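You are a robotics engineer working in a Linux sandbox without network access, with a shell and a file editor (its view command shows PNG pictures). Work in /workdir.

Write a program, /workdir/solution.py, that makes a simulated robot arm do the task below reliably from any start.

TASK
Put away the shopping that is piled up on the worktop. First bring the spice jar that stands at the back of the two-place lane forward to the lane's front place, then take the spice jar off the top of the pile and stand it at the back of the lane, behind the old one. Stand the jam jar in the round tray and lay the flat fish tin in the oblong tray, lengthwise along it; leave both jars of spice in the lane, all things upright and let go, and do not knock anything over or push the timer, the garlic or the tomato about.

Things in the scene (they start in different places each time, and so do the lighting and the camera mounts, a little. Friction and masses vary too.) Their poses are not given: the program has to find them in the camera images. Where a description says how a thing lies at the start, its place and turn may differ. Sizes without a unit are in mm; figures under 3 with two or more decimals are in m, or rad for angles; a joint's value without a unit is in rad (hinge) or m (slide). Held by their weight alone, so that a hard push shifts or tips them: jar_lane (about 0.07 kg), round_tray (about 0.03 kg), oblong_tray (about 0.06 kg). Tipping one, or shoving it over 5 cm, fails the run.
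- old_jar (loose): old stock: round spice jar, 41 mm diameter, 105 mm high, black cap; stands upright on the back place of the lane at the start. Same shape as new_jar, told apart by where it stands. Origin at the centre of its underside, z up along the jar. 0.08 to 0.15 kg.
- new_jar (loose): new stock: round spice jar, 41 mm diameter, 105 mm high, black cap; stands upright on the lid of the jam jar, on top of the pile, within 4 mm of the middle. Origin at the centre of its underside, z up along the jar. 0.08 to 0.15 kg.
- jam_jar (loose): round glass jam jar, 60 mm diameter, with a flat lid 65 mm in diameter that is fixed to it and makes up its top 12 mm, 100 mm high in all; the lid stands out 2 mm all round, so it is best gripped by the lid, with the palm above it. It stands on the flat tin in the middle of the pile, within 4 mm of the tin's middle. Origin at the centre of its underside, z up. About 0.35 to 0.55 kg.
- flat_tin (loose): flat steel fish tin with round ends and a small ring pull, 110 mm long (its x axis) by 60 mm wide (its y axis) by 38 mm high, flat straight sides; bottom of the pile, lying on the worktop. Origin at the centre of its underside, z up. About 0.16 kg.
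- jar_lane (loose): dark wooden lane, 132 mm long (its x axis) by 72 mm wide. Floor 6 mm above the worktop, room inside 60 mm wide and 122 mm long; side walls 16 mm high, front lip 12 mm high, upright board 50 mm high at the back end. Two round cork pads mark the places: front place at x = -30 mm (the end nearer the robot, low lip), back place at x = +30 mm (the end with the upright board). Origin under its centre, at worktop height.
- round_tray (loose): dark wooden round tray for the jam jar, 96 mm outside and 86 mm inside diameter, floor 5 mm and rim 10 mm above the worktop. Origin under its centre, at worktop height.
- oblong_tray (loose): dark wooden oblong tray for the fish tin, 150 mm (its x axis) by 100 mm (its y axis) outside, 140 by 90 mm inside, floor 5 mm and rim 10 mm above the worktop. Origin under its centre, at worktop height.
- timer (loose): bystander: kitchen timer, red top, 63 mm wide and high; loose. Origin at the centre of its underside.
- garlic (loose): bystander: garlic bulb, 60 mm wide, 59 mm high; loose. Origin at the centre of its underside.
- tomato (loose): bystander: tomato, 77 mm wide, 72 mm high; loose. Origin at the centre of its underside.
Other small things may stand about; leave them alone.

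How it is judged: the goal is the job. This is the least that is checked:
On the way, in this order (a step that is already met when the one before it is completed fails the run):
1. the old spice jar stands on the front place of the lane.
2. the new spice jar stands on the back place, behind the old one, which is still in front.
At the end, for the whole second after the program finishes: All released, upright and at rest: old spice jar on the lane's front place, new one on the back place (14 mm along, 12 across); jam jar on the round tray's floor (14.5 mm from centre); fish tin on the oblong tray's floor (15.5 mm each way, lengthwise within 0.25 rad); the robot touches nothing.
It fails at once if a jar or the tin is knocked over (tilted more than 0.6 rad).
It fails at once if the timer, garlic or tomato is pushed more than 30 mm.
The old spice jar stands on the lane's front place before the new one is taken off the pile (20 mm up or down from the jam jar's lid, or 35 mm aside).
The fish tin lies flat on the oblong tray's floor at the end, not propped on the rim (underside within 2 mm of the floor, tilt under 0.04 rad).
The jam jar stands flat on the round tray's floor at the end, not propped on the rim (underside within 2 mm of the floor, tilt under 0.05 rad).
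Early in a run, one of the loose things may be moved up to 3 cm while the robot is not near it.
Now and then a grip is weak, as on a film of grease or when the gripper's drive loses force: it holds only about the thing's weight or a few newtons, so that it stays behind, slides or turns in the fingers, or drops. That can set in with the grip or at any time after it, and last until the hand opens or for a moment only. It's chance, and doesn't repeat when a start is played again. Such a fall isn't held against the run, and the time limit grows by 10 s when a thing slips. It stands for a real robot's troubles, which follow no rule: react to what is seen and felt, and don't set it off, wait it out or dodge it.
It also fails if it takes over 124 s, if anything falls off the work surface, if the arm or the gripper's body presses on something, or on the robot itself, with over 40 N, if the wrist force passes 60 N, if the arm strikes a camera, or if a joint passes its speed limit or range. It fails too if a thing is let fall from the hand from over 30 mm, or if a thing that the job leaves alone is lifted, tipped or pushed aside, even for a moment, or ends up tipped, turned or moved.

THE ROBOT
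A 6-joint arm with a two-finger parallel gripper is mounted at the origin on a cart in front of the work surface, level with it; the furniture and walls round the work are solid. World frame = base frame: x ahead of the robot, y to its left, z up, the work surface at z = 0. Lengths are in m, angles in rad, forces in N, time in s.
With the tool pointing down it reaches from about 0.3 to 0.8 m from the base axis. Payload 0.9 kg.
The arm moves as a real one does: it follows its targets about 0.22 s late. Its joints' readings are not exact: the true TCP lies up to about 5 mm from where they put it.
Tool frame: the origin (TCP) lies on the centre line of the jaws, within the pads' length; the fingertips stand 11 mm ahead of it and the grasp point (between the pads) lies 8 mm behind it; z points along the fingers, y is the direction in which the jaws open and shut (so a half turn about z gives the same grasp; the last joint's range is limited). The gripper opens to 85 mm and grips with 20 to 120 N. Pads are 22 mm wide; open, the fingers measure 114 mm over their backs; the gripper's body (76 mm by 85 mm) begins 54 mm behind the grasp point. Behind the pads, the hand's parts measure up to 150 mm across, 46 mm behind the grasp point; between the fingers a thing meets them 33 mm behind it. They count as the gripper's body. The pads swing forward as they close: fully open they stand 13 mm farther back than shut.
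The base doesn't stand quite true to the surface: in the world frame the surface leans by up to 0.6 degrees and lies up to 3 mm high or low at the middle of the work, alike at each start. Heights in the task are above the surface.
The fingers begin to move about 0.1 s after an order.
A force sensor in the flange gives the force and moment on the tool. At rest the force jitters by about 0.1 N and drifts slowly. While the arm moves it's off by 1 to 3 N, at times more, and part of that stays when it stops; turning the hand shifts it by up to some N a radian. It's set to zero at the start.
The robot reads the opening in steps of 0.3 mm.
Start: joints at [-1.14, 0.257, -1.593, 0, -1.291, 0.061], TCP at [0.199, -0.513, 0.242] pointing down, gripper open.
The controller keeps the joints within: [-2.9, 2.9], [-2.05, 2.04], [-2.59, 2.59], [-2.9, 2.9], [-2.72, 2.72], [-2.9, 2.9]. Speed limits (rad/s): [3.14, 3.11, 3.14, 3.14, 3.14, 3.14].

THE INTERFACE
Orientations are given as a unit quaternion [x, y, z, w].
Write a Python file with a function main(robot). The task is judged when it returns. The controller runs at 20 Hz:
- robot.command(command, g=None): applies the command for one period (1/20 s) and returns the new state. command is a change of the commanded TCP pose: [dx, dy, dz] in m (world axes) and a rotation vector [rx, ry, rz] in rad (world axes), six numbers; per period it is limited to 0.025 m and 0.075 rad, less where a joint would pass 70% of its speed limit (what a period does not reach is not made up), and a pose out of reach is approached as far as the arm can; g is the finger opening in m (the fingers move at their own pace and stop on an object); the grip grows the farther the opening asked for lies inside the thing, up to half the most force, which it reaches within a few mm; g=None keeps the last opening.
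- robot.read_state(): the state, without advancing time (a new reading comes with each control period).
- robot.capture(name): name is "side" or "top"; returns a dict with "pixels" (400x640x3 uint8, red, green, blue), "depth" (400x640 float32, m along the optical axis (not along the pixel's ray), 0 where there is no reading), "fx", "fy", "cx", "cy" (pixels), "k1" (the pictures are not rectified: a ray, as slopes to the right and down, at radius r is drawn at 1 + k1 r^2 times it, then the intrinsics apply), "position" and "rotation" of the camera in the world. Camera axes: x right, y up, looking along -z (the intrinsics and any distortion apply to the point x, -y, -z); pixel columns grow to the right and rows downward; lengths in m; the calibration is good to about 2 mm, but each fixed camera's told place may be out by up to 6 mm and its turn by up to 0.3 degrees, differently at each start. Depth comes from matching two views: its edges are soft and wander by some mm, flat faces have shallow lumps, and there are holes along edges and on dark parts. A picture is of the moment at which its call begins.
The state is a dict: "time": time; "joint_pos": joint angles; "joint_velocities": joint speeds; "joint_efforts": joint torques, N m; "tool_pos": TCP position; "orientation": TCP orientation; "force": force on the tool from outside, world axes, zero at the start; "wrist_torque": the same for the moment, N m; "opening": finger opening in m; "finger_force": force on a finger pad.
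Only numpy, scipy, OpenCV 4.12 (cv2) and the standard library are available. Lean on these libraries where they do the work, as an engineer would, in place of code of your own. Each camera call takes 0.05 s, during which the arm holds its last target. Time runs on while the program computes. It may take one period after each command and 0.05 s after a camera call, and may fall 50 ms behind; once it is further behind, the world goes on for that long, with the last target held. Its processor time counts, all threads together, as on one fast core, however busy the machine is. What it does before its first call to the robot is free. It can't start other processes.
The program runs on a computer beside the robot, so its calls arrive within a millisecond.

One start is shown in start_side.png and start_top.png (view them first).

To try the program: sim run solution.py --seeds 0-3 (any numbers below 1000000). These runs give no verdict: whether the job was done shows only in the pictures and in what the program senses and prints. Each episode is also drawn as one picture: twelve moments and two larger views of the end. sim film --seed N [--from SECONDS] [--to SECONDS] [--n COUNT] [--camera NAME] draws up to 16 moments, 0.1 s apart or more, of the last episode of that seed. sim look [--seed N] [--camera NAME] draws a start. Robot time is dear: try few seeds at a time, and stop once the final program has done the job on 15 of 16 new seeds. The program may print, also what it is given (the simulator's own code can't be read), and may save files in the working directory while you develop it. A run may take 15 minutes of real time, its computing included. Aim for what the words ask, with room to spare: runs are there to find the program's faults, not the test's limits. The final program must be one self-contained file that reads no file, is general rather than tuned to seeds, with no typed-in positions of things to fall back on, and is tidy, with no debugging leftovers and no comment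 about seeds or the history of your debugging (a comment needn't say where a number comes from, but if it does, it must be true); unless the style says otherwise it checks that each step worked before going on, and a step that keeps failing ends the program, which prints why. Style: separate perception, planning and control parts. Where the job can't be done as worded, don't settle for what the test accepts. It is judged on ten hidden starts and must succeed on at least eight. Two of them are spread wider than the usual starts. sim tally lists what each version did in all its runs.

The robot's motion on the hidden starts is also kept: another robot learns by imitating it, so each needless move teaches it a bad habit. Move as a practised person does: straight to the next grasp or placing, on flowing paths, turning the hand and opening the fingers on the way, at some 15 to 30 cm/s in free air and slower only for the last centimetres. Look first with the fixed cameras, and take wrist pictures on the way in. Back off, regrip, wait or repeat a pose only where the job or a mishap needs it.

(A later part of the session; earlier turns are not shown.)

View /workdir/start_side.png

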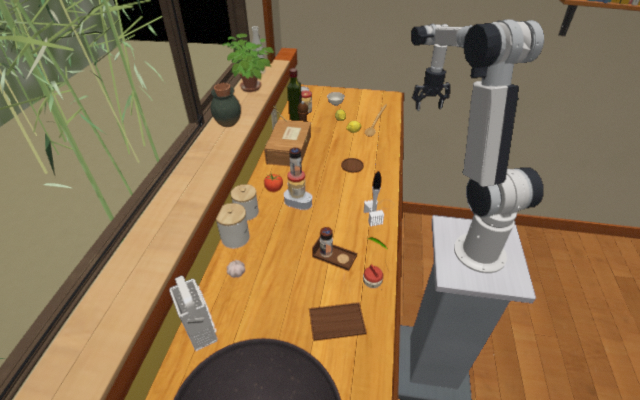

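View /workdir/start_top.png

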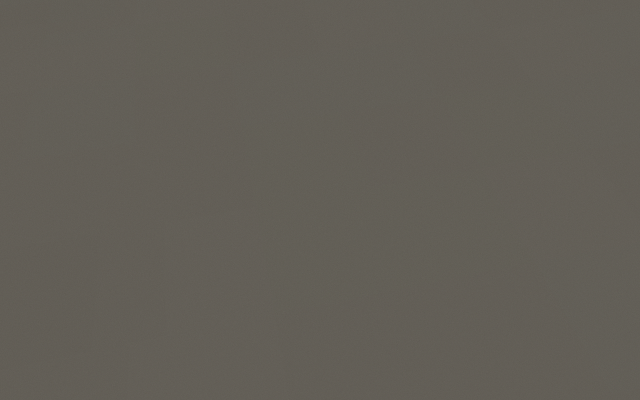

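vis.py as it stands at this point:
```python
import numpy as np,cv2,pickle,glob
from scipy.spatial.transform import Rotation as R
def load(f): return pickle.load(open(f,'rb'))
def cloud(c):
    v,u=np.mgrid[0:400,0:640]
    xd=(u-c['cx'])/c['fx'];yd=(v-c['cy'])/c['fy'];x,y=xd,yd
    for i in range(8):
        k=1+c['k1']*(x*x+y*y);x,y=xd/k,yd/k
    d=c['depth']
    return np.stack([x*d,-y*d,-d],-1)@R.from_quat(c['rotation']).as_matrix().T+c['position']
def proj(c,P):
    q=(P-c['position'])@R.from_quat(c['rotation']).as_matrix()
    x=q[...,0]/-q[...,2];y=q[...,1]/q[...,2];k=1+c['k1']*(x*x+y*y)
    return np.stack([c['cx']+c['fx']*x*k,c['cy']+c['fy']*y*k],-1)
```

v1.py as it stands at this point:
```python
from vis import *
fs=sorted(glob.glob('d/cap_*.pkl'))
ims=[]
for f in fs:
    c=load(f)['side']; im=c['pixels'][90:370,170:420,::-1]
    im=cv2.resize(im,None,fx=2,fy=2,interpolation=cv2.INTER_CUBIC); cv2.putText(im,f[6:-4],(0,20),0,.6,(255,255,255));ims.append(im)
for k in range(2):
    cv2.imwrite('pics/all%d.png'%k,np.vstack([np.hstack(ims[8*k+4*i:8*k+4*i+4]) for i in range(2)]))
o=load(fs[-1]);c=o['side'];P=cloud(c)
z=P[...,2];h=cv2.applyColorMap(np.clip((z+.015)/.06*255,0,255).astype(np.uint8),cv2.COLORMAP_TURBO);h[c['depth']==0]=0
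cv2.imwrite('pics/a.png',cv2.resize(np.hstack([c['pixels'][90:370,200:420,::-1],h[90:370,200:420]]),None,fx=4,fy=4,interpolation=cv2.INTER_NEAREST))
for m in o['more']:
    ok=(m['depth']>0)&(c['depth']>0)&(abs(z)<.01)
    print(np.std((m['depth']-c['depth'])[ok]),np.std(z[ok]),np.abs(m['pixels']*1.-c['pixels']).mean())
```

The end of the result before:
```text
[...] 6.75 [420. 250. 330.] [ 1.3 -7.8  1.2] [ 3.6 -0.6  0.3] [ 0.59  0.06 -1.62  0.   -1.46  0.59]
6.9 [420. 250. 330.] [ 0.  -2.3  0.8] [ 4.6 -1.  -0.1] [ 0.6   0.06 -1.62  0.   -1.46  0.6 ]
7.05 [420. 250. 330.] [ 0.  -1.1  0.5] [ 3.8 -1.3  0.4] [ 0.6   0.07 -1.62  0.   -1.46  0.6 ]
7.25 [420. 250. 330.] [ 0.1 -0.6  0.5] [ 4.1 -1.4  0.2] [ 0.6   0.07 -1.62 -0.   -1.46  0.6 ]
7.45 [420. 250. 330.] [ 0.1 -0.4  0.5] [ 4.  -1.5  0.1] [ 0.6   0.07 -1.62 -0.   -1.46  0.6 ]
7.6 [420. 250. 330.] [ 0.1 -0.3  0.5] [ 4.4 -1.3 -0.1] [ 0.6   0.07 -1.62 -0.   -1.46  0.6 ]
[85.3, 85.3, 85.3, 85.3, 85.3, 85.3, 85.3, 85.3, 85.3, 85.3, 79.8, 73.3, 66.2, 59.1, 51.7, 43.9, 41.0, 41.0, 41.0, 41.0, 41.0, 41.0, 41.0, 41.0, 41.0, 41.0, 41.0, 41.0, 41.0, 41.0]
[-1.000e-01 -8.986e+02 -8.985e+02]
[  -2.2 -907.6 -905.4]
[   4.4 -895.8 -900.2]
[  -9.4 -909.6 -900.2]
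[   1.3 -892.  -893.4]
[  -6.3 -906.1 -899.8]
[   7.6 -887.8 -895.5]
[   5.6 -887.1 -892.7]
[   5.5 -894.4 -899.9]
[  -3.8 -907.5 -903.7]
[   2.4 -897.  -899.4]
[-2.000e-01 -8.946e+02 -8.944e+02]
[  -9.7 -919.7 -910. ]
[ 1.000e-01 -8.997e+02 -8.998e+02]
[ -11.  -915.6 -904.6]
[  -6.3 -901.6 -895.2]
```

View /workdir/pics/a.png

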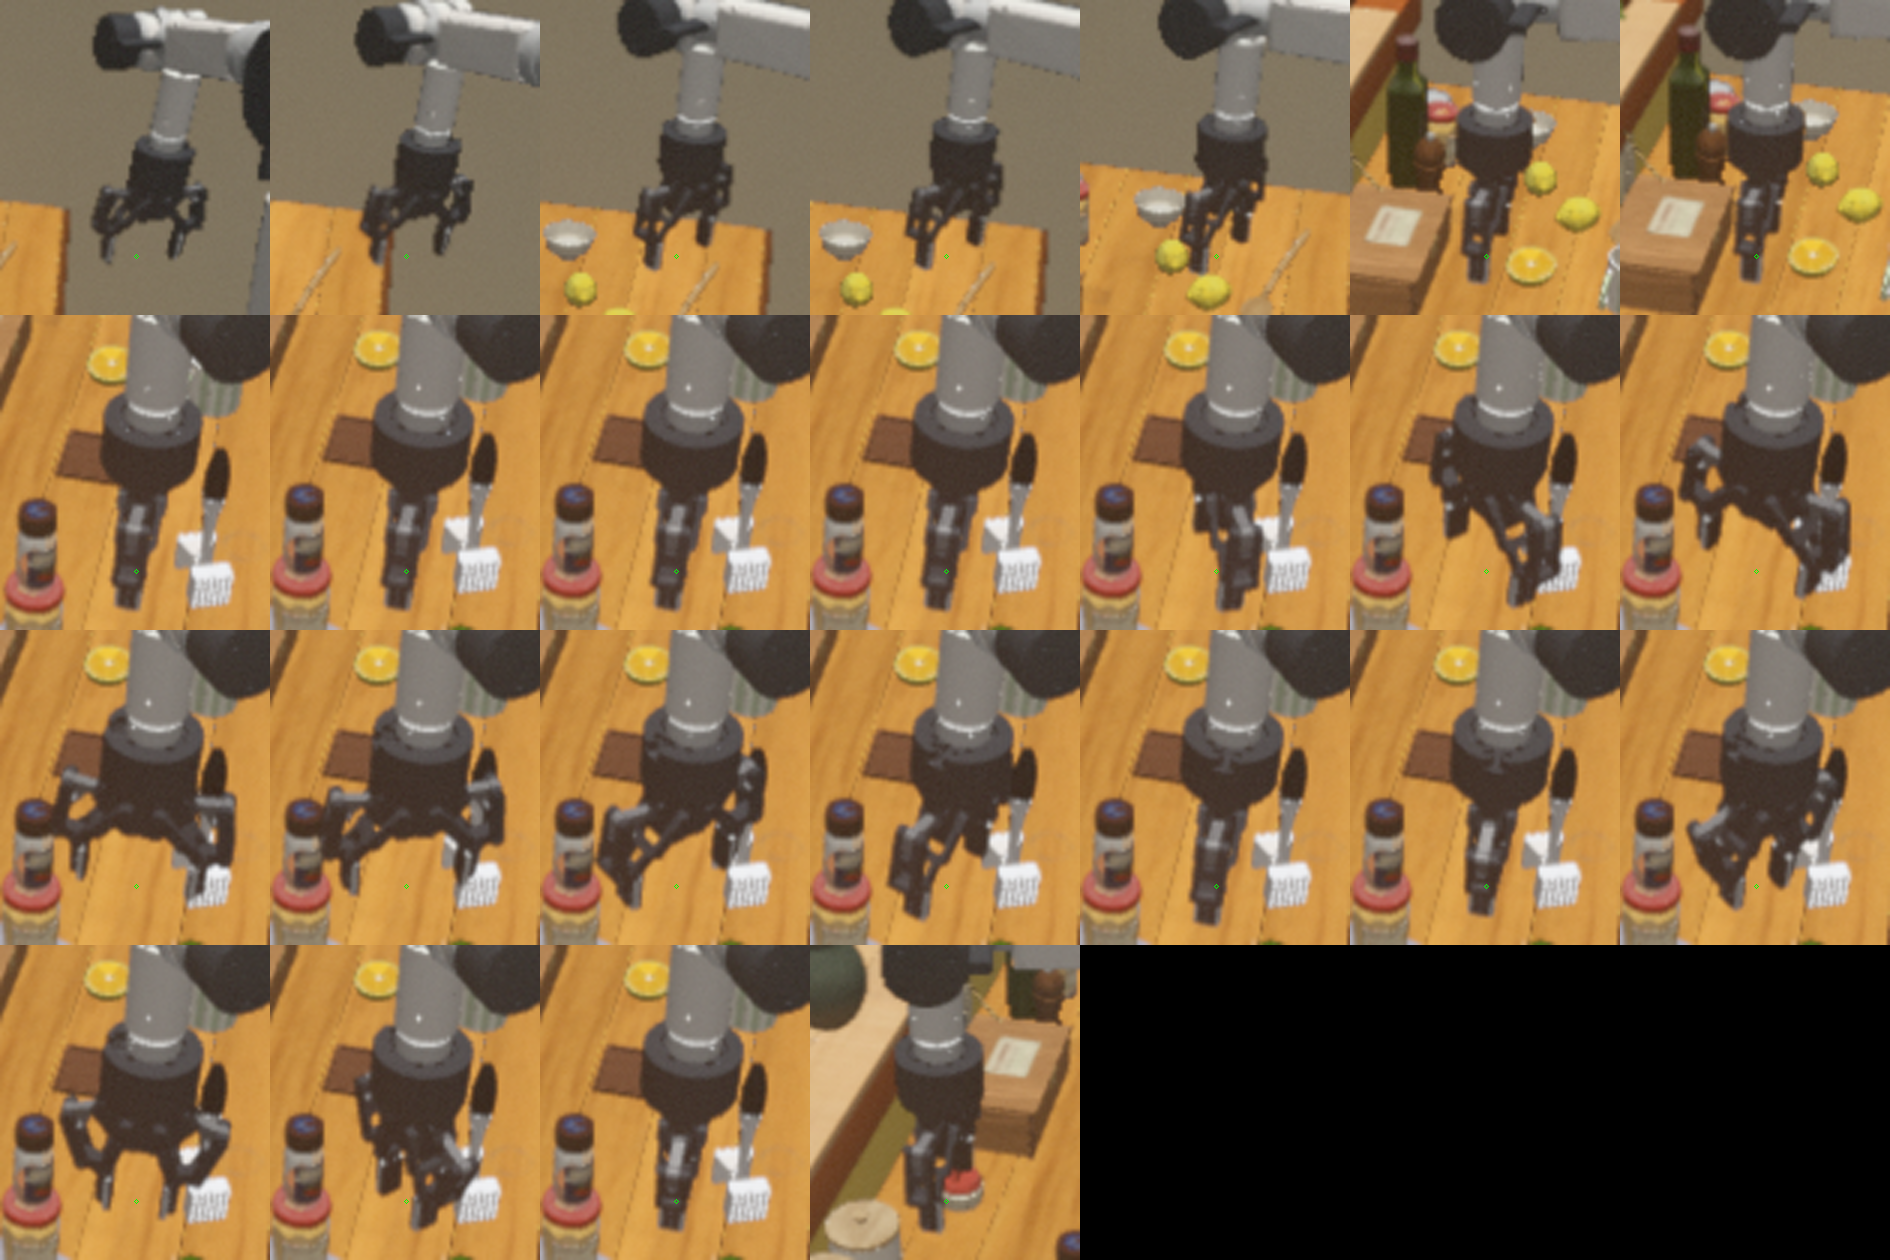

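```bash
cd /workdir; cat > v4.py <<'E'
from vis import *
def avg(n):
    o=load('d/cap_%s.pkl'%n);return np.mean([c['pixels'] for c in [o['side']]+o['more']],0)
def crop(n,x,y,w=32,h=42):
    u,v=170+x//2,90+y//2
    return cv2.resize(avg(n)[v-h:v+h,u-w:u+w,::-1].astype(np.uint8),None,fx=7,fy=7,interpolation=cv2.INTER_NEAREST)
L=[('0.3972',345,415),('0.3722',265,435),('0.3841',378,115),('0.3926',315,305),('0.3971',325,475),('0.3841',335,280),('0.3873',325,480),('0.3748',255,230)]
im=[crop(*l) for l in L]
cv2.imwrite('pics/a.png',np.vstack([np.hstack(im[:4]),np.hstack(im[4:])]))
def px(n,x,y): return avg(n)[90+y//2,170+x//2].round()
for n,pts in {'0.3841':[(305,455),(305,400),(230,230),(200,230),(325,245),(355,298),(378,108),(372,160),(382,65)],'0.3971':[(308,255),(308,300),(308,440),(348,495),(392,82),(392,125),(395,38)],'0.3748':[(338,505),(280,505),(350,295),(240,198),(352,85)],'0.3972':[(335,293),(335,240),(345,422),(370,460),(350,476),(347,365),(345,437)]}.items():
    print(n,[tuple(px(n,*p).astype(int).tolist()) for p in pts])
E
python3 v4.py
```

View /workdir/pics/a.png

```text
0.3841 [(140, 86, 47), (219, 154, 65), (140, 90, 52), (212, 148, 66), (142, 99, 83), (209, 169, 111), (187, 144, 109), (173, 159, 146), (94, 62, 41)]
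0.3971 [(122, 78, 51), (201, 142, 63), (103, 55, 45), (186, 151, 108), (181, 145, 118), (161, 163, 158), (49, 34, 28)]
0.3748 [(122, 80, 48), (211, 151, 69), (119, 78, 48), (106, 88, 94), (175, 96, 80)]
0.3972 [(118, 78, 48), (168, 115, 52), (183, 109, 96), (188, 190, 202), (115, 102, 94), (91, 73, 86), (178, 142, 80)]
```

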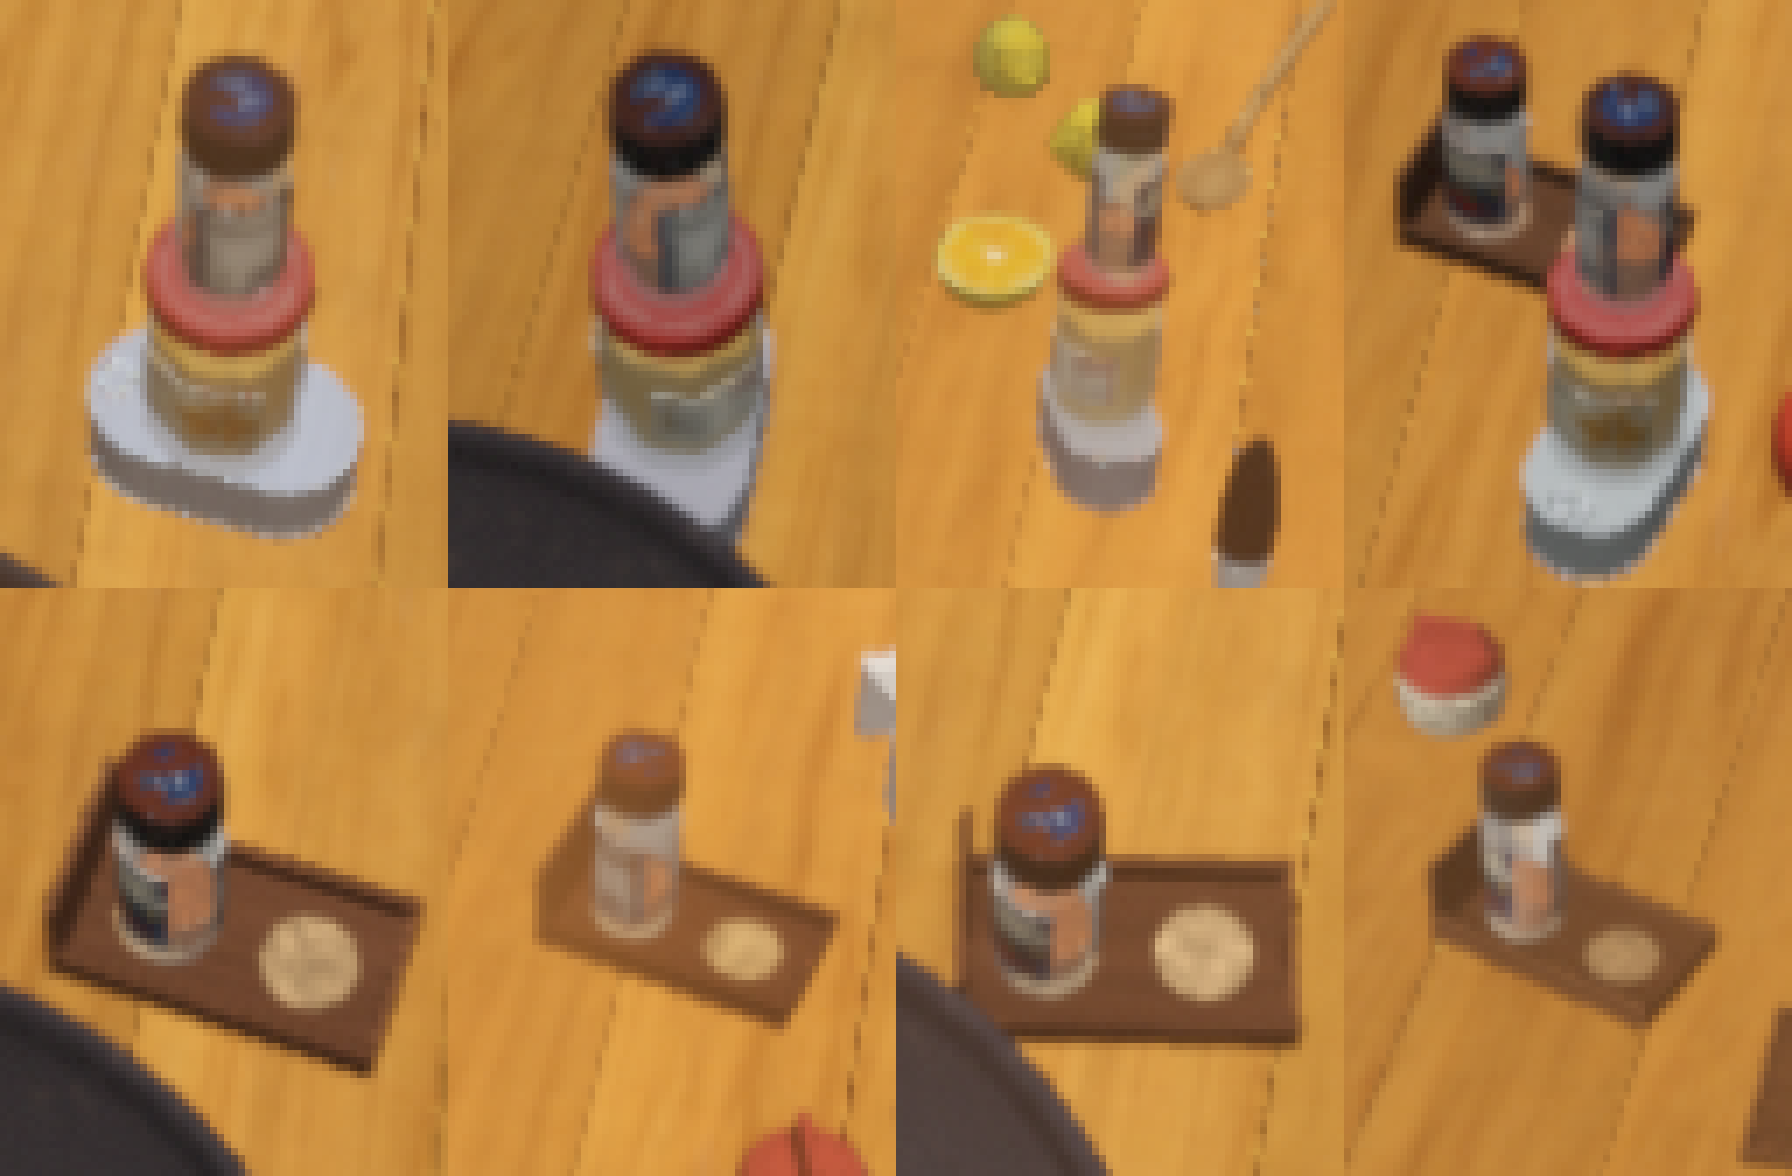

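```bash
cd /workdir; cat > p1.py <<'E'
"""Put away the shopping: two spice jars into the lane, the jam jar and the fish tin into their trays.

PERCEPTION fits the known outlines of the things, and of the robot's own hand, to the side camera's
pictures (the top camera faces a wall). PLANNING lays out paths over the obstacles seen. CONTROL
follows them, grips and sets down by feel. JOB strings the four transfers together and checks each.
"""
import itertools
from dataclasses import dataclass, replace

import cv2
import numpy as np
from scipy import ndimage
from scipy.spatial import ConvexHull
from scipy.spatial.transform import Rotation

cv2.setNumThreads(1)
UP = np.array([0.0, 0.0, 1.0])


class Failure(Exception):
    """The job cannot go on; the message says why."""


def wrap(angle, period=2 * np.pi):
    return (angle + period / 2) % period - period / 2


def turn(yaw):
    c, s = np.cos(yaw), np.sin(yaw)
    return np.array([[c, -s, 0.0], [s, c, 0.0], [0.0, 0.0, 1.0]])


# ======================================================================================
# MODELS: shapes as convex parts, listed from the top down
# ======================================================================================

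def circle(radius, x=0.0):
    a = np.linspace(0, 2 * np.pi, 32, endpoint=False)
    return np.c_[x + radius * np.cos(a), radius * np.sin(a)]


def rectangle(x0, x1, half_width):
    return np.array([[x0, -half_width], [x1, -half_width], [x1, half_width], [x0, half_width]])


def prism(plan, z0, z1):
    return np.vstack([np.c_[plan, np.full(len(plan), z)] for z in (z0, z1)])


@dataclass(frozen=True, eq=False)
class Part:
    vertices: np.ndarray
    colour: str | None       # colour class just inside its outline; None if it only hides others
    stands_out: bool = False  # its outline also shows against the parts below it


@dataclass(frozen=True, eq=False)
class Shape:
    parts: tuple
    height: float
    width: float              # across the jaws
    length: float

    @property
    def round(self):
        return self.width == self.length


SPICE_JAR = Shape((Part(prism(circle(0.0200), 0.083, 0.104), "dark", True),
                   Part(prism(circle(0.0205), 0.002, 0.080), "other")), 0.105, 0.041, 0.041)
JAM_JAR = Shape((Part(prism(circle(0.0325), 0.088, 0.099), "red", True),
                 Part(prism(circle(0.0300), 0.004, 0.080), None)), 0.100, 0.065, 0.065)
TIN = Shape((Part(prism(np.vstack([circle(0.030, -0.025), circle(0.030, 0.025)]), 0.0, 0.038), "steel"),),
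            0.038, 0.060, 0.110)
LANE = Shape((Part(prism(rectangle(0.061, 0.066, 0.036), 0.0, 0.050), "dark"),
              Part(prism(circle(0.0205, -0.030), 0.006, 0.0065), "light", True),
              Part(prism(rectangle(-0.066, 0.066, 0.036), 0.0, 0.016), "dark")), 0.016, 0.072, 0.132)
ROUND_TRAY = Shape((Part(prism(circle(0.048), 0.0, 0.010), "dark"),), 0.010, 0.096, 0.096)
OBLONG_TRAY = Shape((Part(prism(rectangle(-0.075, 0.075, 0.050), 0.0, 0.010), "dark"),), 0.010, 0.100, 0.150)
LANE_PLACE = 0.030            # of either place from the lane's centre
LANE_FLOOR = 0.006
TRAY_FLOOR = 0.005


def finger_link(profile, half_width):
    """A pair of mirrored links from their (y, z) profile."""
    return [Part(np.array([[x, side * y, z] for x in (-half_width, half_width) for y, z in profile]), "hand")
            for side in (-1, 1)]


# The open hand about the TCP, z up, jaws along y.
HAND = Shape((Part(prism(circle(0.026), 0.160, 0.300), None),
              Part(prism(circle(0.0375), 0.110, 0.158), "hand"),
              Part(np.vstack([prism(circle(0.036), 0.110, 0.111), prism(rectangle(-0.018, 0.018, 0.036), 0.078, 0.079)]), "hand"),
              *finger_link([(0.025, 0.102), (0.066, 0.108), (0.068, 0.098), (0.025, 0.090)], 0.008),
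              *finger_link([(0.057, 0.106), (0.067, 0.108), (0.075, 0.053), (0.063, 0.053)], 0.010),
              *finger_link([(0.010, 0.085), (0.020, 0.096), (0.056, 0.052), (0.046, 0.043)], 0.0175),
              *finger_link([(0.072, 0.058), (0.075, 0.050), (0.056, 0.030), (0.044, 0.040), (0.048, 0.054)], 0.0135),
              *finger_link([(0.0427, 0.002), (0.050, 0.002), (0.057, 0.036), (0.0427, 0.040)], 0.011)),
             0.16, 0.150, 0.076)


@dataclass(frozen=True, eq=False)
class Body:
    """A shape at a place in the worktop frame; `support` is the share of its outline that was seen."""
    shape: Shape
    position: np.ndarray
    yaw: float = 0.0
    support: float = 0.0

    def point(self, x=0.0, y=0.0, z=0.0):
        return self.position + turn(self.yaw) @ (x, y, z)


# ======================================================================================
# PERCEPTION
# ======================================================================================

WORK_X, WORK_Y = (0.22, 0.80), (-0.60, 0.56)      # the part of the worktop that the arm can serve


def ramp(values, zero_at, one_at):
    return np.clip((values - zero_at) / (one_at - zero_at), 0, 1).astype(np.float32)


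def sample(image, uv):
    """Bilinear samples of an image at an (n, m, 2) array of pixel positions."""
    return cv2.remap(image, uv.astype(np.float32), None, cv2.INTER_LINEAR, borderMode=cv2.BORDER_REPLICATE)


def merge(frames):
    """Mean colour and depth of several frames of a still scene."""
    depths = np.array([f["depth"] for f in frames])
    count = (depths > 0).sum(0)
    depth = np.where(2 * count >= len(frames), depths.sum(0) / np.maximum(count, 1), 0)
    return {"pixels": np.mean([f["pixels"] for f in frames], 0, dtype=np.float32), "depth": depth.astype(np.float32)}


class Camera:
    """The side camera in the worktop frame: the world as the camera tells it, levelled on the worktop."""

    def __init__(self, told, frame):
        self.focal = np.array([told["fx"], told["fy"]])
        self.centre = np.array([told["cx"], told["cy"]])
        self.k1 = told["k1"]
        self.position = np.array(told["position"], float)
        self.axes = Rotation.from_quat(told["rotation"]).as_matrix() * (1, -1, -1)
        rows, columns = frame["depth"].shape
        pixels = np.mgrid[:rows, :columns][::-1].reshape(2, -1).T.astype(np.float32)
        matrix = np.array([[told["fx"], 0, told["cx"]], [0, told["fy"], told["cy"]], [0, 0, 1]])
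        slopes = cv2.undistortPoints(pixels[:, None], matrix, np.array([self.k1, 0, 0, 0]))[:, 0]
        self.rays = (np.c_[slopes, np.ones(len(slopes))] @ self.axes.T).reshape(rows, columns, 3).astype(np.float32)
        self._level(frame)

    def _level(self, frame):
        """Fit the worktop's plane, make it z = 0, and learn its colour across the picture."""
        points = self.points(frame["depth"])
        red, green, blue = cv2.split(frame["pixels"])
        bare = (in_work_area(points) & (abs(points[..., 2]) < 0.03) & (frame["depth"] > 0))
        bare &= green - blue > 0.7 * np.median((green - blue)[bare])
        bare = cv2.erode(bare.astype(np.uint8), np.ones((7, 7))) > 0
        if bare.sum() < 2000:
            raise Failure("the worktop is not in view")
        cloud = points[bare].astype(float)
        keep = np.ones(len(cloud), bool)
        for _ in range(3):
            middle = cloud[keep].mean(0)
            normal = np.linalg.eigh(np.cov(cloud[keep].T))[1][:, 0]
            gap = (cloud - middle) @ normal
            keep = abs(gap) < 2.5 * gap[keep].std()
        self.tilt = np.cross(normal * np.sign(normal[2]), UP)
        self.middle, self.told_height = middle * (1, 1, 0), middle[2]
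        level = Rotation.from_rotvec(self.tilt).as_matrix()
        self.position = level @ (self.position - middle) + self.middle
        self.axes = level @ self.axes
        self.rays = self.rays @ level.T.astype(np.float32)

        def spread(channel):
            small = [cv2.GaussianBlur(cv2.resize(a, None, fx=0.125, fy=0.125, interpolation=cv2.INTER_AREA), (0, 0), 2.5)
                     for a in (channel * bare, bare.astype(np.float32))]
            return cv2.resize((small[0] + 1e-3 * channel[bare].mean()) / (small[1] + 1e-3), bare.shape[::-1])

        self.worktop_red, self.worktop_yellow = spread(red), spread(green - blue)

    def points(self, depth):
        return self.rays * depth[..., None] + self.position.astype(np.float32)

    def depth_of(self, points):
        return (points - self.position) @ self.axes[:, 2]

    def project(self, points):
        local = (points - self.position) @ self.axes
        slopes = local[..., :2] / local[..., 2:]
        return self.centre + self.focal * slopes * (1 + self.k1 * (slopes ** 2).sum(-1, keepdims=True))

    def pixel_motion(self, point):
        """Pixels per metre (2 x 3) by which a point moves in the picture."""
        return (self.project(point + 1e-3 * np.eye(3)) - self.project(point)).T / 1e-3


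def in_work_area(points):
    x, y = points[..., 0], points[..., 1]
    return (x > WORK_X[0]) & (x < WORK_X[1]) & (y > WORK_Y[0]) & (y < WORK_Y[1])


class Picture:
    """One frame, with soft colour classes taken relative to the worktop's own colour."""

    def __init__(self, camera, frame):
        self.camera = camera
        self.rgb = frame["pixels"].astype(np.float32)
        self.depth = frame["depth"]
        self.nearest = cv2.erode(np.where(self.depth > 0, self.depth, np.float32(9)), np.ones((5, 5)))
        self.height = np.where(self.depth > 0, camera.rays[..., 2] * self.depth + np.float32(camera.position[2]), np.nan)
        red, green, blue = cv2.split(self.rgb)
        other = ramp((green - blue) / camera.worktop_yellow, 0.8, 0.55)
        dark = ramp(red / camera.worktop_red, 0.85, 0.72)
        self.classes = {"other": other, "dark": other * dark, "light": 1 - dark,
                        "hand": other * ramp(red / camera.worktop_red, 0.62, 0.48),
                        "red": other * ramp((red - green) / (red + 1), 0.25, 0.36),
                        "steel": other * ramp((red - blue) / (red + 1), 0.42, 0.28)}

    def hidden(self, uv, points, margin=0.035):
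        """Which of these points have something in front of them."""
        u, v = np.clip(np.rint(uv).astype(int), 0, np.array(self.depth.shape[::-1]) - 1).reshape(-1, 2).T
        return self.nearest[v, u].reshape(uv.shape[:-1]) < self.camera.depth_of(points) - margin


@dataclass
class Outline:
    points: np.ndarray        # in space
    uv: np.ndarray            # in the picture
    normals: np.ndarray       # in the picture, outward
    colours: np.ndarray


def trace(camera, body, covers=()):
    """Points about a pixel and a half apart on a body's outline, less what the bodies in `covers` hide."""
    def hull(owner, part):
        vertices = part.vertices @ turn(owner.yaw).T + owner.position
        uv = camera.project(vertices)
        ring = cv2.convexHull(uv.astype(np.float32), returnPoints=False)[:, 0]
        ring = np.r_[ring, ring[0]]
        sides = np.diff(uv[ring], axis=0)
        lengths = np.linalg.norm(sides, axis=1) + 1e-9
        normals = sides[:, ::-1] * (1, -1) / lengths[:, None]
        return vertices[ring], np.r_[0, lengths.cumsum()], normals, (normals * uv[ring[:-1]]).sum(1)

    hulls = [hull(body, part) for part in body.shape.parts]
    in_front = [hull(cover, part) for cover in covers for part in cover.shape.parts]
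    pieces = []
    for i, (part, (ring, run, normals, _)) in enumerate(zip(body.shape.parts, hulls)):
        if part.colour is None:
            continue
        along = np.arange(0.5, run[-1], 1.5)
        points = np.column_stack([np.interp(along, run, axis) for axis in ring.T])
        uv, normals = camera.project(points), normals[np.searchsorted(run, along) - 1]
        keep = np.ones(len(uv), bool)
        for _, _, sides, offsets in in_front + hulls[:i] + ([] if part.stands_out else hulls[i + 1:]):
            keep &= ((uv + 1.5 * normals) @ sides.T - offsets).max(1) > 0.3
        pieces.append((points[keep], uv[keep], normals[keep], np.full(keep.sum(), part.colour)))
    return Outline(*map(np.concatenate, zip(*pieces)))


def class_step(picture, outline, shifts):
    """For each outline point and pixel shift: how clearly its colour class ends there (-1 to 1)."""
    step = np.zeros((len(outline.uv), len(shifts)), np.float32)
    for colour in set(outline.colours):
        rows = outline.colours == colour
        uv, normals = outline.uv[rows, None] + shifts, outline.normals[rows, None]
        step[rows] = sample(picture.classes[colour], uv - 1.2 * normals) - sample(picture.classes[colour], uv + 1.5 * normals)
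    return step


def edge_offsets(picture, outline):
    """Distance in pixels from each outline point to the edge beside it, and a weight for that edge."""
    across = np.arange(-2.5, 2.6, 0.5)
    profile = sample(picture.rgb, outline.uv[:, None] + across[:, None] * outline.normals[:, None])
    contrast = profile[:, -2] - profile[:, 1]
    slope = np.maximum(np.einsum("ntc,nc->nt", profile[:, 2:] - profile[:, :-2], contrast), 0) ** 2 + 1e-6
    weights = ramp(class_step(picture, outline, np.zeros((1, 2)))[:, 0], 0.2, 0.7) * ramp(np.linalg.norm(contrast, axis=1), 20, 50)
    return slope @ across[1:-1] / slope.sum(1), weights


def search(picture, body, covers, directions, reach, yaws):
    """The best whole-pixel match within `reach` along two directions, over the given yaws."""
    motion = picture.camera.pixel_motion(body.point(z=body.shape.height / 2)) @ directions.T
    pixels = int(np.ceil(reach * abs(motion).max()))
    shifts = np.mgrid[-pixels:pixels + 1, -pixels:pixels + 1].reshape(2, -1).T
    moves = shifts @ np.linalg.inv(motion).T @ directions
    inside = np.linalg.norm(moves, axis=1) <= reach
    shifts, moves = shifts[inside], moves[inside]
    best_score, best = -np.inf, body
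    for yaw in yaws:
        outline = trace(picture.camera, replace(body, yaw=yaw), covers)
        scores = class_step(picture, outline, shifts).sum(0)
        if scores.max() > best_score:
            best_score, best = scores.max(), replace(body, position=body.position + moves[scores.argmax()], yaw=yaw)
    return best


def refine(picture, body, covers, directions, free_yaw):
    """Robust sub-pixel fit of a body's outline. Returns the body and the fit's standard error in m."""
    camera = picture.camera
    for _ in range(4):
        outline = trace(camera, body, covers)
        if len(outline.uv) < 8:
            return replace(body, support=0.0), np.inf
        offsets, weights = edge_offsets(picture, outline)
        if body.shape is not HAND:
            weights *= ~picture.hidden(outline.uv, outline.points)
        pull = outline.normals @ camera.pixel_motion(outline.points.mean(0))
        columns = [pull @ directions.T]
        if free_yaw:                                  # as an arc at 50 mm radius
            columns.append((pull * np.cross(UP, outline.points - body.position)).sum(1) / 0.05)
        jacobian = np.column_stack(columns)
        change = np.zeros(jacobian.shape[1])
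        for _ in range(3):
            robust = weights / (1 + ((offsets - jacobian @ change) / 0.6) ** 2)
            normal = jacobian.T @ (jacobian * robust[:, None]) + 1e4 * np.eye(len(change))
            change = np.linalg.solve(normal, jacobian.T @ (robust * offsets))
        body = replace(body, position=body.position + change[:2] @ directions,
                       yaw=body.yaw + (change[2] / 0.05 if free_yaw else 0.0))
    whole = len(trace(camera, body).uv) if covers else len(outline.uv)
    return replace(body, support=robust.sum() / whole), 1 / np.sqrt(np.linalg.eigvalsh(normal)[0])


def locate(picture, body, covers=(), reach=0.040, swing=0.0):
    """Find a body again near where it was, at the same height; `swing` is the turn to allow for."""
    level = np.eye(3)[:2]
    yaws = body.yaw + np.linspace(-swing, swing, 2 * round(swing / 0.12) + 1)
    return refine(picture, search(picture, body, covers, level, reach, yaws), covers, level, not body.shape.round)


def find_holders(picture):
    """The lane and both trays, by matching their plans against a bird's-eye map of dark wood."""
    cell = 0.004
    x, y = np.meshgrid(np.arange(*WORK_X, cell), np.arange(*WORK_Y, cell))
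    ground = np.dstack([x, y, np.full_like(x, 0.007)])
    uv = picture.camera.project(ground)
    seen = ~picture.hidden(uv, ground) & (np.nan_to_num(sample(picture.height, uv)) > -0.03)
    wood = sample(picture.classes["dark"], uv) * seen
    bare = (1 - sample(picture.classes["other"], uv)) * seen
    grid = np.mgrid[-27:28, -27:28][::-1].transpose(1, 2, 0) * cell

    def candidates(shape):
        yaws = [0.0] if shape.round else np.arange(-np.pi / 2, np.pi / 2, np.pi / 20)
        scores = []
        for yaw in yaws:
            local = grid @ turn(yaw)[:2, :2]
            gap = (np.linalg.norm(local, axis=2) - shape.width / 2 if shape.round
                   else (abs(local) - (shape.length / 2, shape.width / 2)).max(2))
            inside, around = (gap < 0).astype(np.float32), ((gap > 0.004) & (gap < 0.016)).astype(np.float32)
            scores.append(cv2.filter2D(wood, -1, inside - 2 * around, borderType=cv2.BORDER_CONSTANT)
                          - cv2.filter2D(bare, -1, 2 * inside, borderType=cv2.BORDER_CONSTANT))
        best, which = np.max(scores, 0), np.argmax(scores, 0)
        peaks = np.argwhere((best == ndimage.maximum_filter(best, 25)) & (best > 30))
        peaks = sorted(map(tuple, peaks), key=lambda p: -best[p])[:4]
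        return [(best[p], Body(shape, ground[p] * (1, 1, 0), yaws[which[p]])) for p in peaks]

    choices = [choice for choice in itertools.product(*map(candidates, (LANE, ROUND_TRAY, OBLONG_TRAY)))
               if all(np.linalg.norm(a.position - b.position) > 0.08 for (_, a), (_, b) in itertools.combinations(choice, 2))]
    if not choices:
        raise Failure("the lane and the two trays are not all in view")
    lane, round_tray, oblong_tray = (body for _, body in max(choices, key=lambda c: sum(score for score, _ in c)))
    if lane.point(x=1.0)[:2] @ lane.position[:2] < lane.position @ lane.position:
        lane = replace(lane, yaw=wrap(lane.yaw + np.pi))      # its back is the end away from the robot
    return lane, round_tray, oblong_tray


def find_standing(picture, shape, base, covers=lambda body: ()):
    """Places where a thing of this shape stands at height `base`, the best fit first."""
    top = base + shape.height
    colour = picture.classes[shape.parts[0].colour] > 0.5
    points = picture.camera.points(picture.depth)
    mask = colour & (abs(picture.height - top + 0.008) < 0.022) & in_work_area(points)
    count, labels = cv2.connectedComponents(cv2.dilate(mask.astype(np.uint8), np.ones((5, 5))))
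    found = []
    for label in range(1, count):
        blob = points[mask & (labels == label)]
        if len(blob) >= 8 and blob[:, :2].std(0).max() < 0.6 * shape.length:
            guess = Body(shape, np.r_[np.median(blob[:, :2], 0), base])
            found.append(locate(picture, guess, covers(guess), swing=0.0 if shape.round else np.pi / 2)[0])
    return sorted(found, key=lambda body: -body.support)


def survey(picture):
    """All the things of the job, by name, from a picture of the untouched scene."""
    def on_top(body, shape):
        return Body(shape, body.point(z=body.shape.height))

    jars = find_standing(picture, JAM_JAR, TIN.height)
    if not jars or jars[0].support < 0.2:
        raise Failure("the pile is not in view")
    new_jar, _ = locate(picture, on_top(jars[0], SPICE_JAR), reach=0.012)
    jam_jar, _ = locate(picture, jars[0], [new_jar], reach=0.008)
    tin, _ = locate(picture, Body(TIN, jam_jar.position * (1, 1, 0)), [new_jar, jam_jar], reach=0.012, swing=np.pi / 2)
    lane, round_tray, oblong_tray = find_holders(picture)
    lane, _ = locate(picture, lane, [Body(SPICE_JAR, lane.point(LANE_PLACE, 0, LANE_FLOOR))], reach=0.025, swing=0.24)
    old_jar, _ = locate(picture, Body(SPICE_JAR, lane.point(LANE_PLACE, 0, LANE_FLOOR)), reach=0.012)
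    return {"old_jar": old_jar, "new_jar": new_jar, "jam_jar": jam_jar, "tin": tin, "lane": lane,
            "round_tray": locate(picture, round_tray, reach=0.025)[0],
            "oblong_tray": locate(picture, oblong_tray, reach=0.025, swing=0.24)[0]}
E
cat > t1.py <<'E'
import sys,time,glob,pickle,importlib
S=importlib.import_module(sys.argv[1] if len(sys.argv)>1 else 'p1');globals().update(vars(S))
def draw(pic,bodies,c,w=30,h=40,k=5):
    u,v=pic.camera.project(c).astype(int);im=cv2.copyMakeBorder(pic.rgb.astype(np.uint8),100,100,100,100,0)[v+100-h:v+100+h,u+100-w:u+100+w,::-1]
    im=cv2.resize(im,None,fx=k,fy=k,interpolation=cv2.INTER_CUBIC)
    for b,cov in bodies:
        o=trace(pic.camera,b,cov);off,wt=edge_offsets(pic,o)
        if b.shape is not HAND: wt=wt*~pic.hidden(o.uv,o.points)
        for p,x in zip(o.uv,wt): cv2.circle(im,tuple(np.rint((p-(u-w,v-h)+.5)*k-.5).astype(int).tolist()),1,(0,255,0) if x>.5 else (255,0,255),-1)
    return im
ims=[]
if len(sys.argv)<3:
  for f in sorted(glob.glob('d/cap_*.pkl')):
    o=pickle.load(open(f,'rb'));t=time.time();fr=merge([o['side']]+o['more']);cam=Camera(o['side'],fr);t1=time.time();pic=Picture(cam,fr);t2=time.time();T=survey(pic)
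    print(f[6:12],'%.2f %.3f %.2f'%(t1-t,t2-t1,time.time()-t2),' '.join('%s %s %.2f s%.2f|'%(k[:3],np.round(b.position[:2]*1e3).astype(int),b.yaw,b.support) for k,b in T.items() if k in('tin','lane','round_tray','oblong_tray')))
    print('     old-lane',np.round(1e3*(turn(-T['lane'].yaw)@(T['old_jar'].position-T['lane'].position))[:2],1),'new-jam',np.round(1e3*(T['new_jar'].position-T['jam_jar'].position)[:2],1),'jam-tin',np.round(1e3*(T['jam_jar'].position-T['tin'].position)[:2],1),[round(float(T[k].support),2) for k in('old_jar','new_jar','jam_jar')])
    ims.append(np.hstack([draw(pic,[(T['new_jar'],[]),(T['jam_jar'],[T['new_jar']]),(T['tin'],[T['new_jar'],T['jam_jar']])],T['tin'].point(z=.12),24,40,4),draw(pic,[(T['old_jar'],[]),(T['lane'],[T['old_jar']])],T['lane'].point(z=.03),32,40,4)]))
  cv2.imwrite('pics/a.png',np.vstack([np.hstack(ims[i:i+4]) for i in range(0,16,4)]))
E
OMP_NUM_THREADS=1 python3 t1.py
```

View /workdir/pics/a.png

```text
0.3709 0.20 0.014 0.76 tin [ 539 -310] 0.98 s0.60| lan [609 -74] -0.20 s0.61| rou [517 105] 0.00 s0.77| obl [541 305] -0.15 s0.80|
     old-lane [30.   4.7] new-jam [-1.2 -0.4] jam-tin [-1.7  4.7] [0.46, 0.62, 0.62]
0.3722 0.18 0.033 0.75 tin [519 411] -1.52 s0.12| lan [566 -94] -0.11 s0.60| rou [549  48] 0.00 s0.83| obl [ 492 -244] 0.24 s0.90|
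     old-lane [28.4  4.3] new-jam [ 1.3 -0.1] jam-tin [-1.9 -1.2] [0.4, 0.53, 0.53]
0.3748 0.10 0.007 0.76 tin [ 545 -434] -1.49 s0.43| lan [651 -45] -0.34 s0.65| rou [418 415] 0.00 s0.81| obl [461  33] 0.01 s0.89|
     old-lane [28.9  2.2] new-jam [1.5 1.6] jam-tin [-3.5 -0.4] [0.5, 0.65, 0.61]
0.3771 0.11 0.007 0.71 tin [542  68] -0.32 s0.70| lan [585 244] -0.30 s0.64| rou [699 -99] 0.00 s0.92| obl [ 512 -330] -0.01 s0.92|
     old-lane [31.   4.1] new-jam [-0.5 -2.1] jam-tin [ 1.2 -0.5] [0.42, 0.63, 0.64]
0.3841 0.13 0.007 0.73 tin [ 459 -353] -1.29 s0.43| lan [468  44] -0.25 s0.62| rou [690 -71] 0.00 s0.82| obl [462 363] -0.11 s0.82|
     old-lane [29.   1.4] new-jam [-2.7  2.2] jam-tin [2.4 5.5] [0.49, 0.68, 0.66]
0.3873 0.12 0.010 0.73 tin [668 -91] 0.97 s0.70| lan [441 414] 0.19 s0.53| rou [651  83] 0.00 s0.81| obl [ 401 -434] -0.29 s0.76|
     old-lane [31.6  1.6] new-jam [-2.8 -1.7] jam-tin [-1.3  0.2] [0.45, 0.23, 0.59]
0.3926 0.11 0.007 0.72 tin [492 166] 1.26 s0.52| lan [ 246 -510] -1.55 s0.21| rou [456 342] 0.00 s0.67| obl [ 498 -294] 0.03 s0.77|
     old-lane [35.4 19.5] new-jam [-1.1  0.7] jam-tin [1.  0.4] [0.15, 0.38, 0.55]
0.3971 0.11 0.007 0.78 tin [ 454 -452] -1.13 s0.52| lan [459 388] -0.18 s0.55| rou [402 128] 0.00 s0.68| obl [564 -56] 0.22 s0.86|
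     old-lane [27.3  2.3] new-jam [1.4 3.9] jam-tin [ 0.8 -0.2] [0.35, 0.63, 0.65]
0.3972 0.11 0.007 0.73 tin [444 361] -0.13 s0.66| lan [ 588 -104] 0.20 s0.72| rou [500  51] 0.00 s0.81| obl [ 410 -327] -0.17 s0.63|
     old-lane [28.7 -0.6] new-jam [-0.6  2.5] jam-tin [0.4 1.1] [0.52, 0.54, 0.57]
0.3991 0.11 0.007 0.73 tin [706 -62] -1.34 s0.44| lan [ 495 -207] -0.17 s0.64| rou [516  45] 0.00 s0.80| obl [572 422] -0.18 s0.48|
     old-lane [28.6  4.4] new-jam [-1.4  0.9] jam-tin [-2.9 -0. ] [0.41, 0.4, 0.61]
0.4024 0.15 0.010 0.94 tin [ 480 -427] -1.51 s0.63| lan [659 107] 0.25 s0.63| rou [ 698 -162] 0.00 s0.76| obl [477 344] -0.30 s0.77|
     old-lane [26.8  4.3] new-jam [-0.9  2.9] jam-tin [0.5 6.5] [0.46, 0.58, 0.65]
0.4040 0.13 0.007 0.75 tin [ 469 -414] -1.31 s0.46| lan [494 151] -0.34 s0.56| rou [385 409] 0.00 s0.64| obl [594  -9] 0.23 s0.74|
     old-lane [28.5  3.8] new-jam [2.2 0.7] jam-tin [0.3 3.5] [0.3, 0.64, 0.64]
179921 0.11 0.012 0.74 tin [407 271] 1.18 s0.57| lan [625 126] -0.29 s0.63| rou [618 -59] 0.00 s0.87| obl [ 558 -261] -0.24 s0.92|
     old-lane [31.   1.9] new-jam [ 0.9 -2. ] jam-tin [-0.7  0.3] [0.48, 0.55, 0.62]
179921 0.10 0.007 0.75 tin [384 263] -1.35 s0.39| lan [523  27] 0.04 s0.62| rou [ 655 -151] 0.00 s0.85| obl [ 586 -319] 0.01 s0.93|
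     old-lane [30.2  3.3] new-jam [-0.9  2.6] jam-tin [1.1 2.7] [0.39, 0.52, 0.61]
179921 0.10 0.008 0.71 tin [ 605 -252] -0.62 s0.62| lan [565 303] 0.31 s0.73| rou [693 -94] 0.00 s0.88| obl [647 184] 0.02 s0.79|
     old-lane [30.2 -3.4] new-jam [-1.8  0.4] jam-tin [ 1.6 -0.6] [0.26, 0.47, 0.64]
179921 0.13 0.007 0.71 tin [518 -96] 0.96 s0.65| lan [651  84] -0.36 s0.60| rou [400 369] 0.00 s0.75| obl [ 442 -395] -0.35 s0.71|
     old-lane [33.6  5.2] new-jam [-1.4  2.1] jam-tin [0.  1.9] [0.42, 0.61, 0.65]
```

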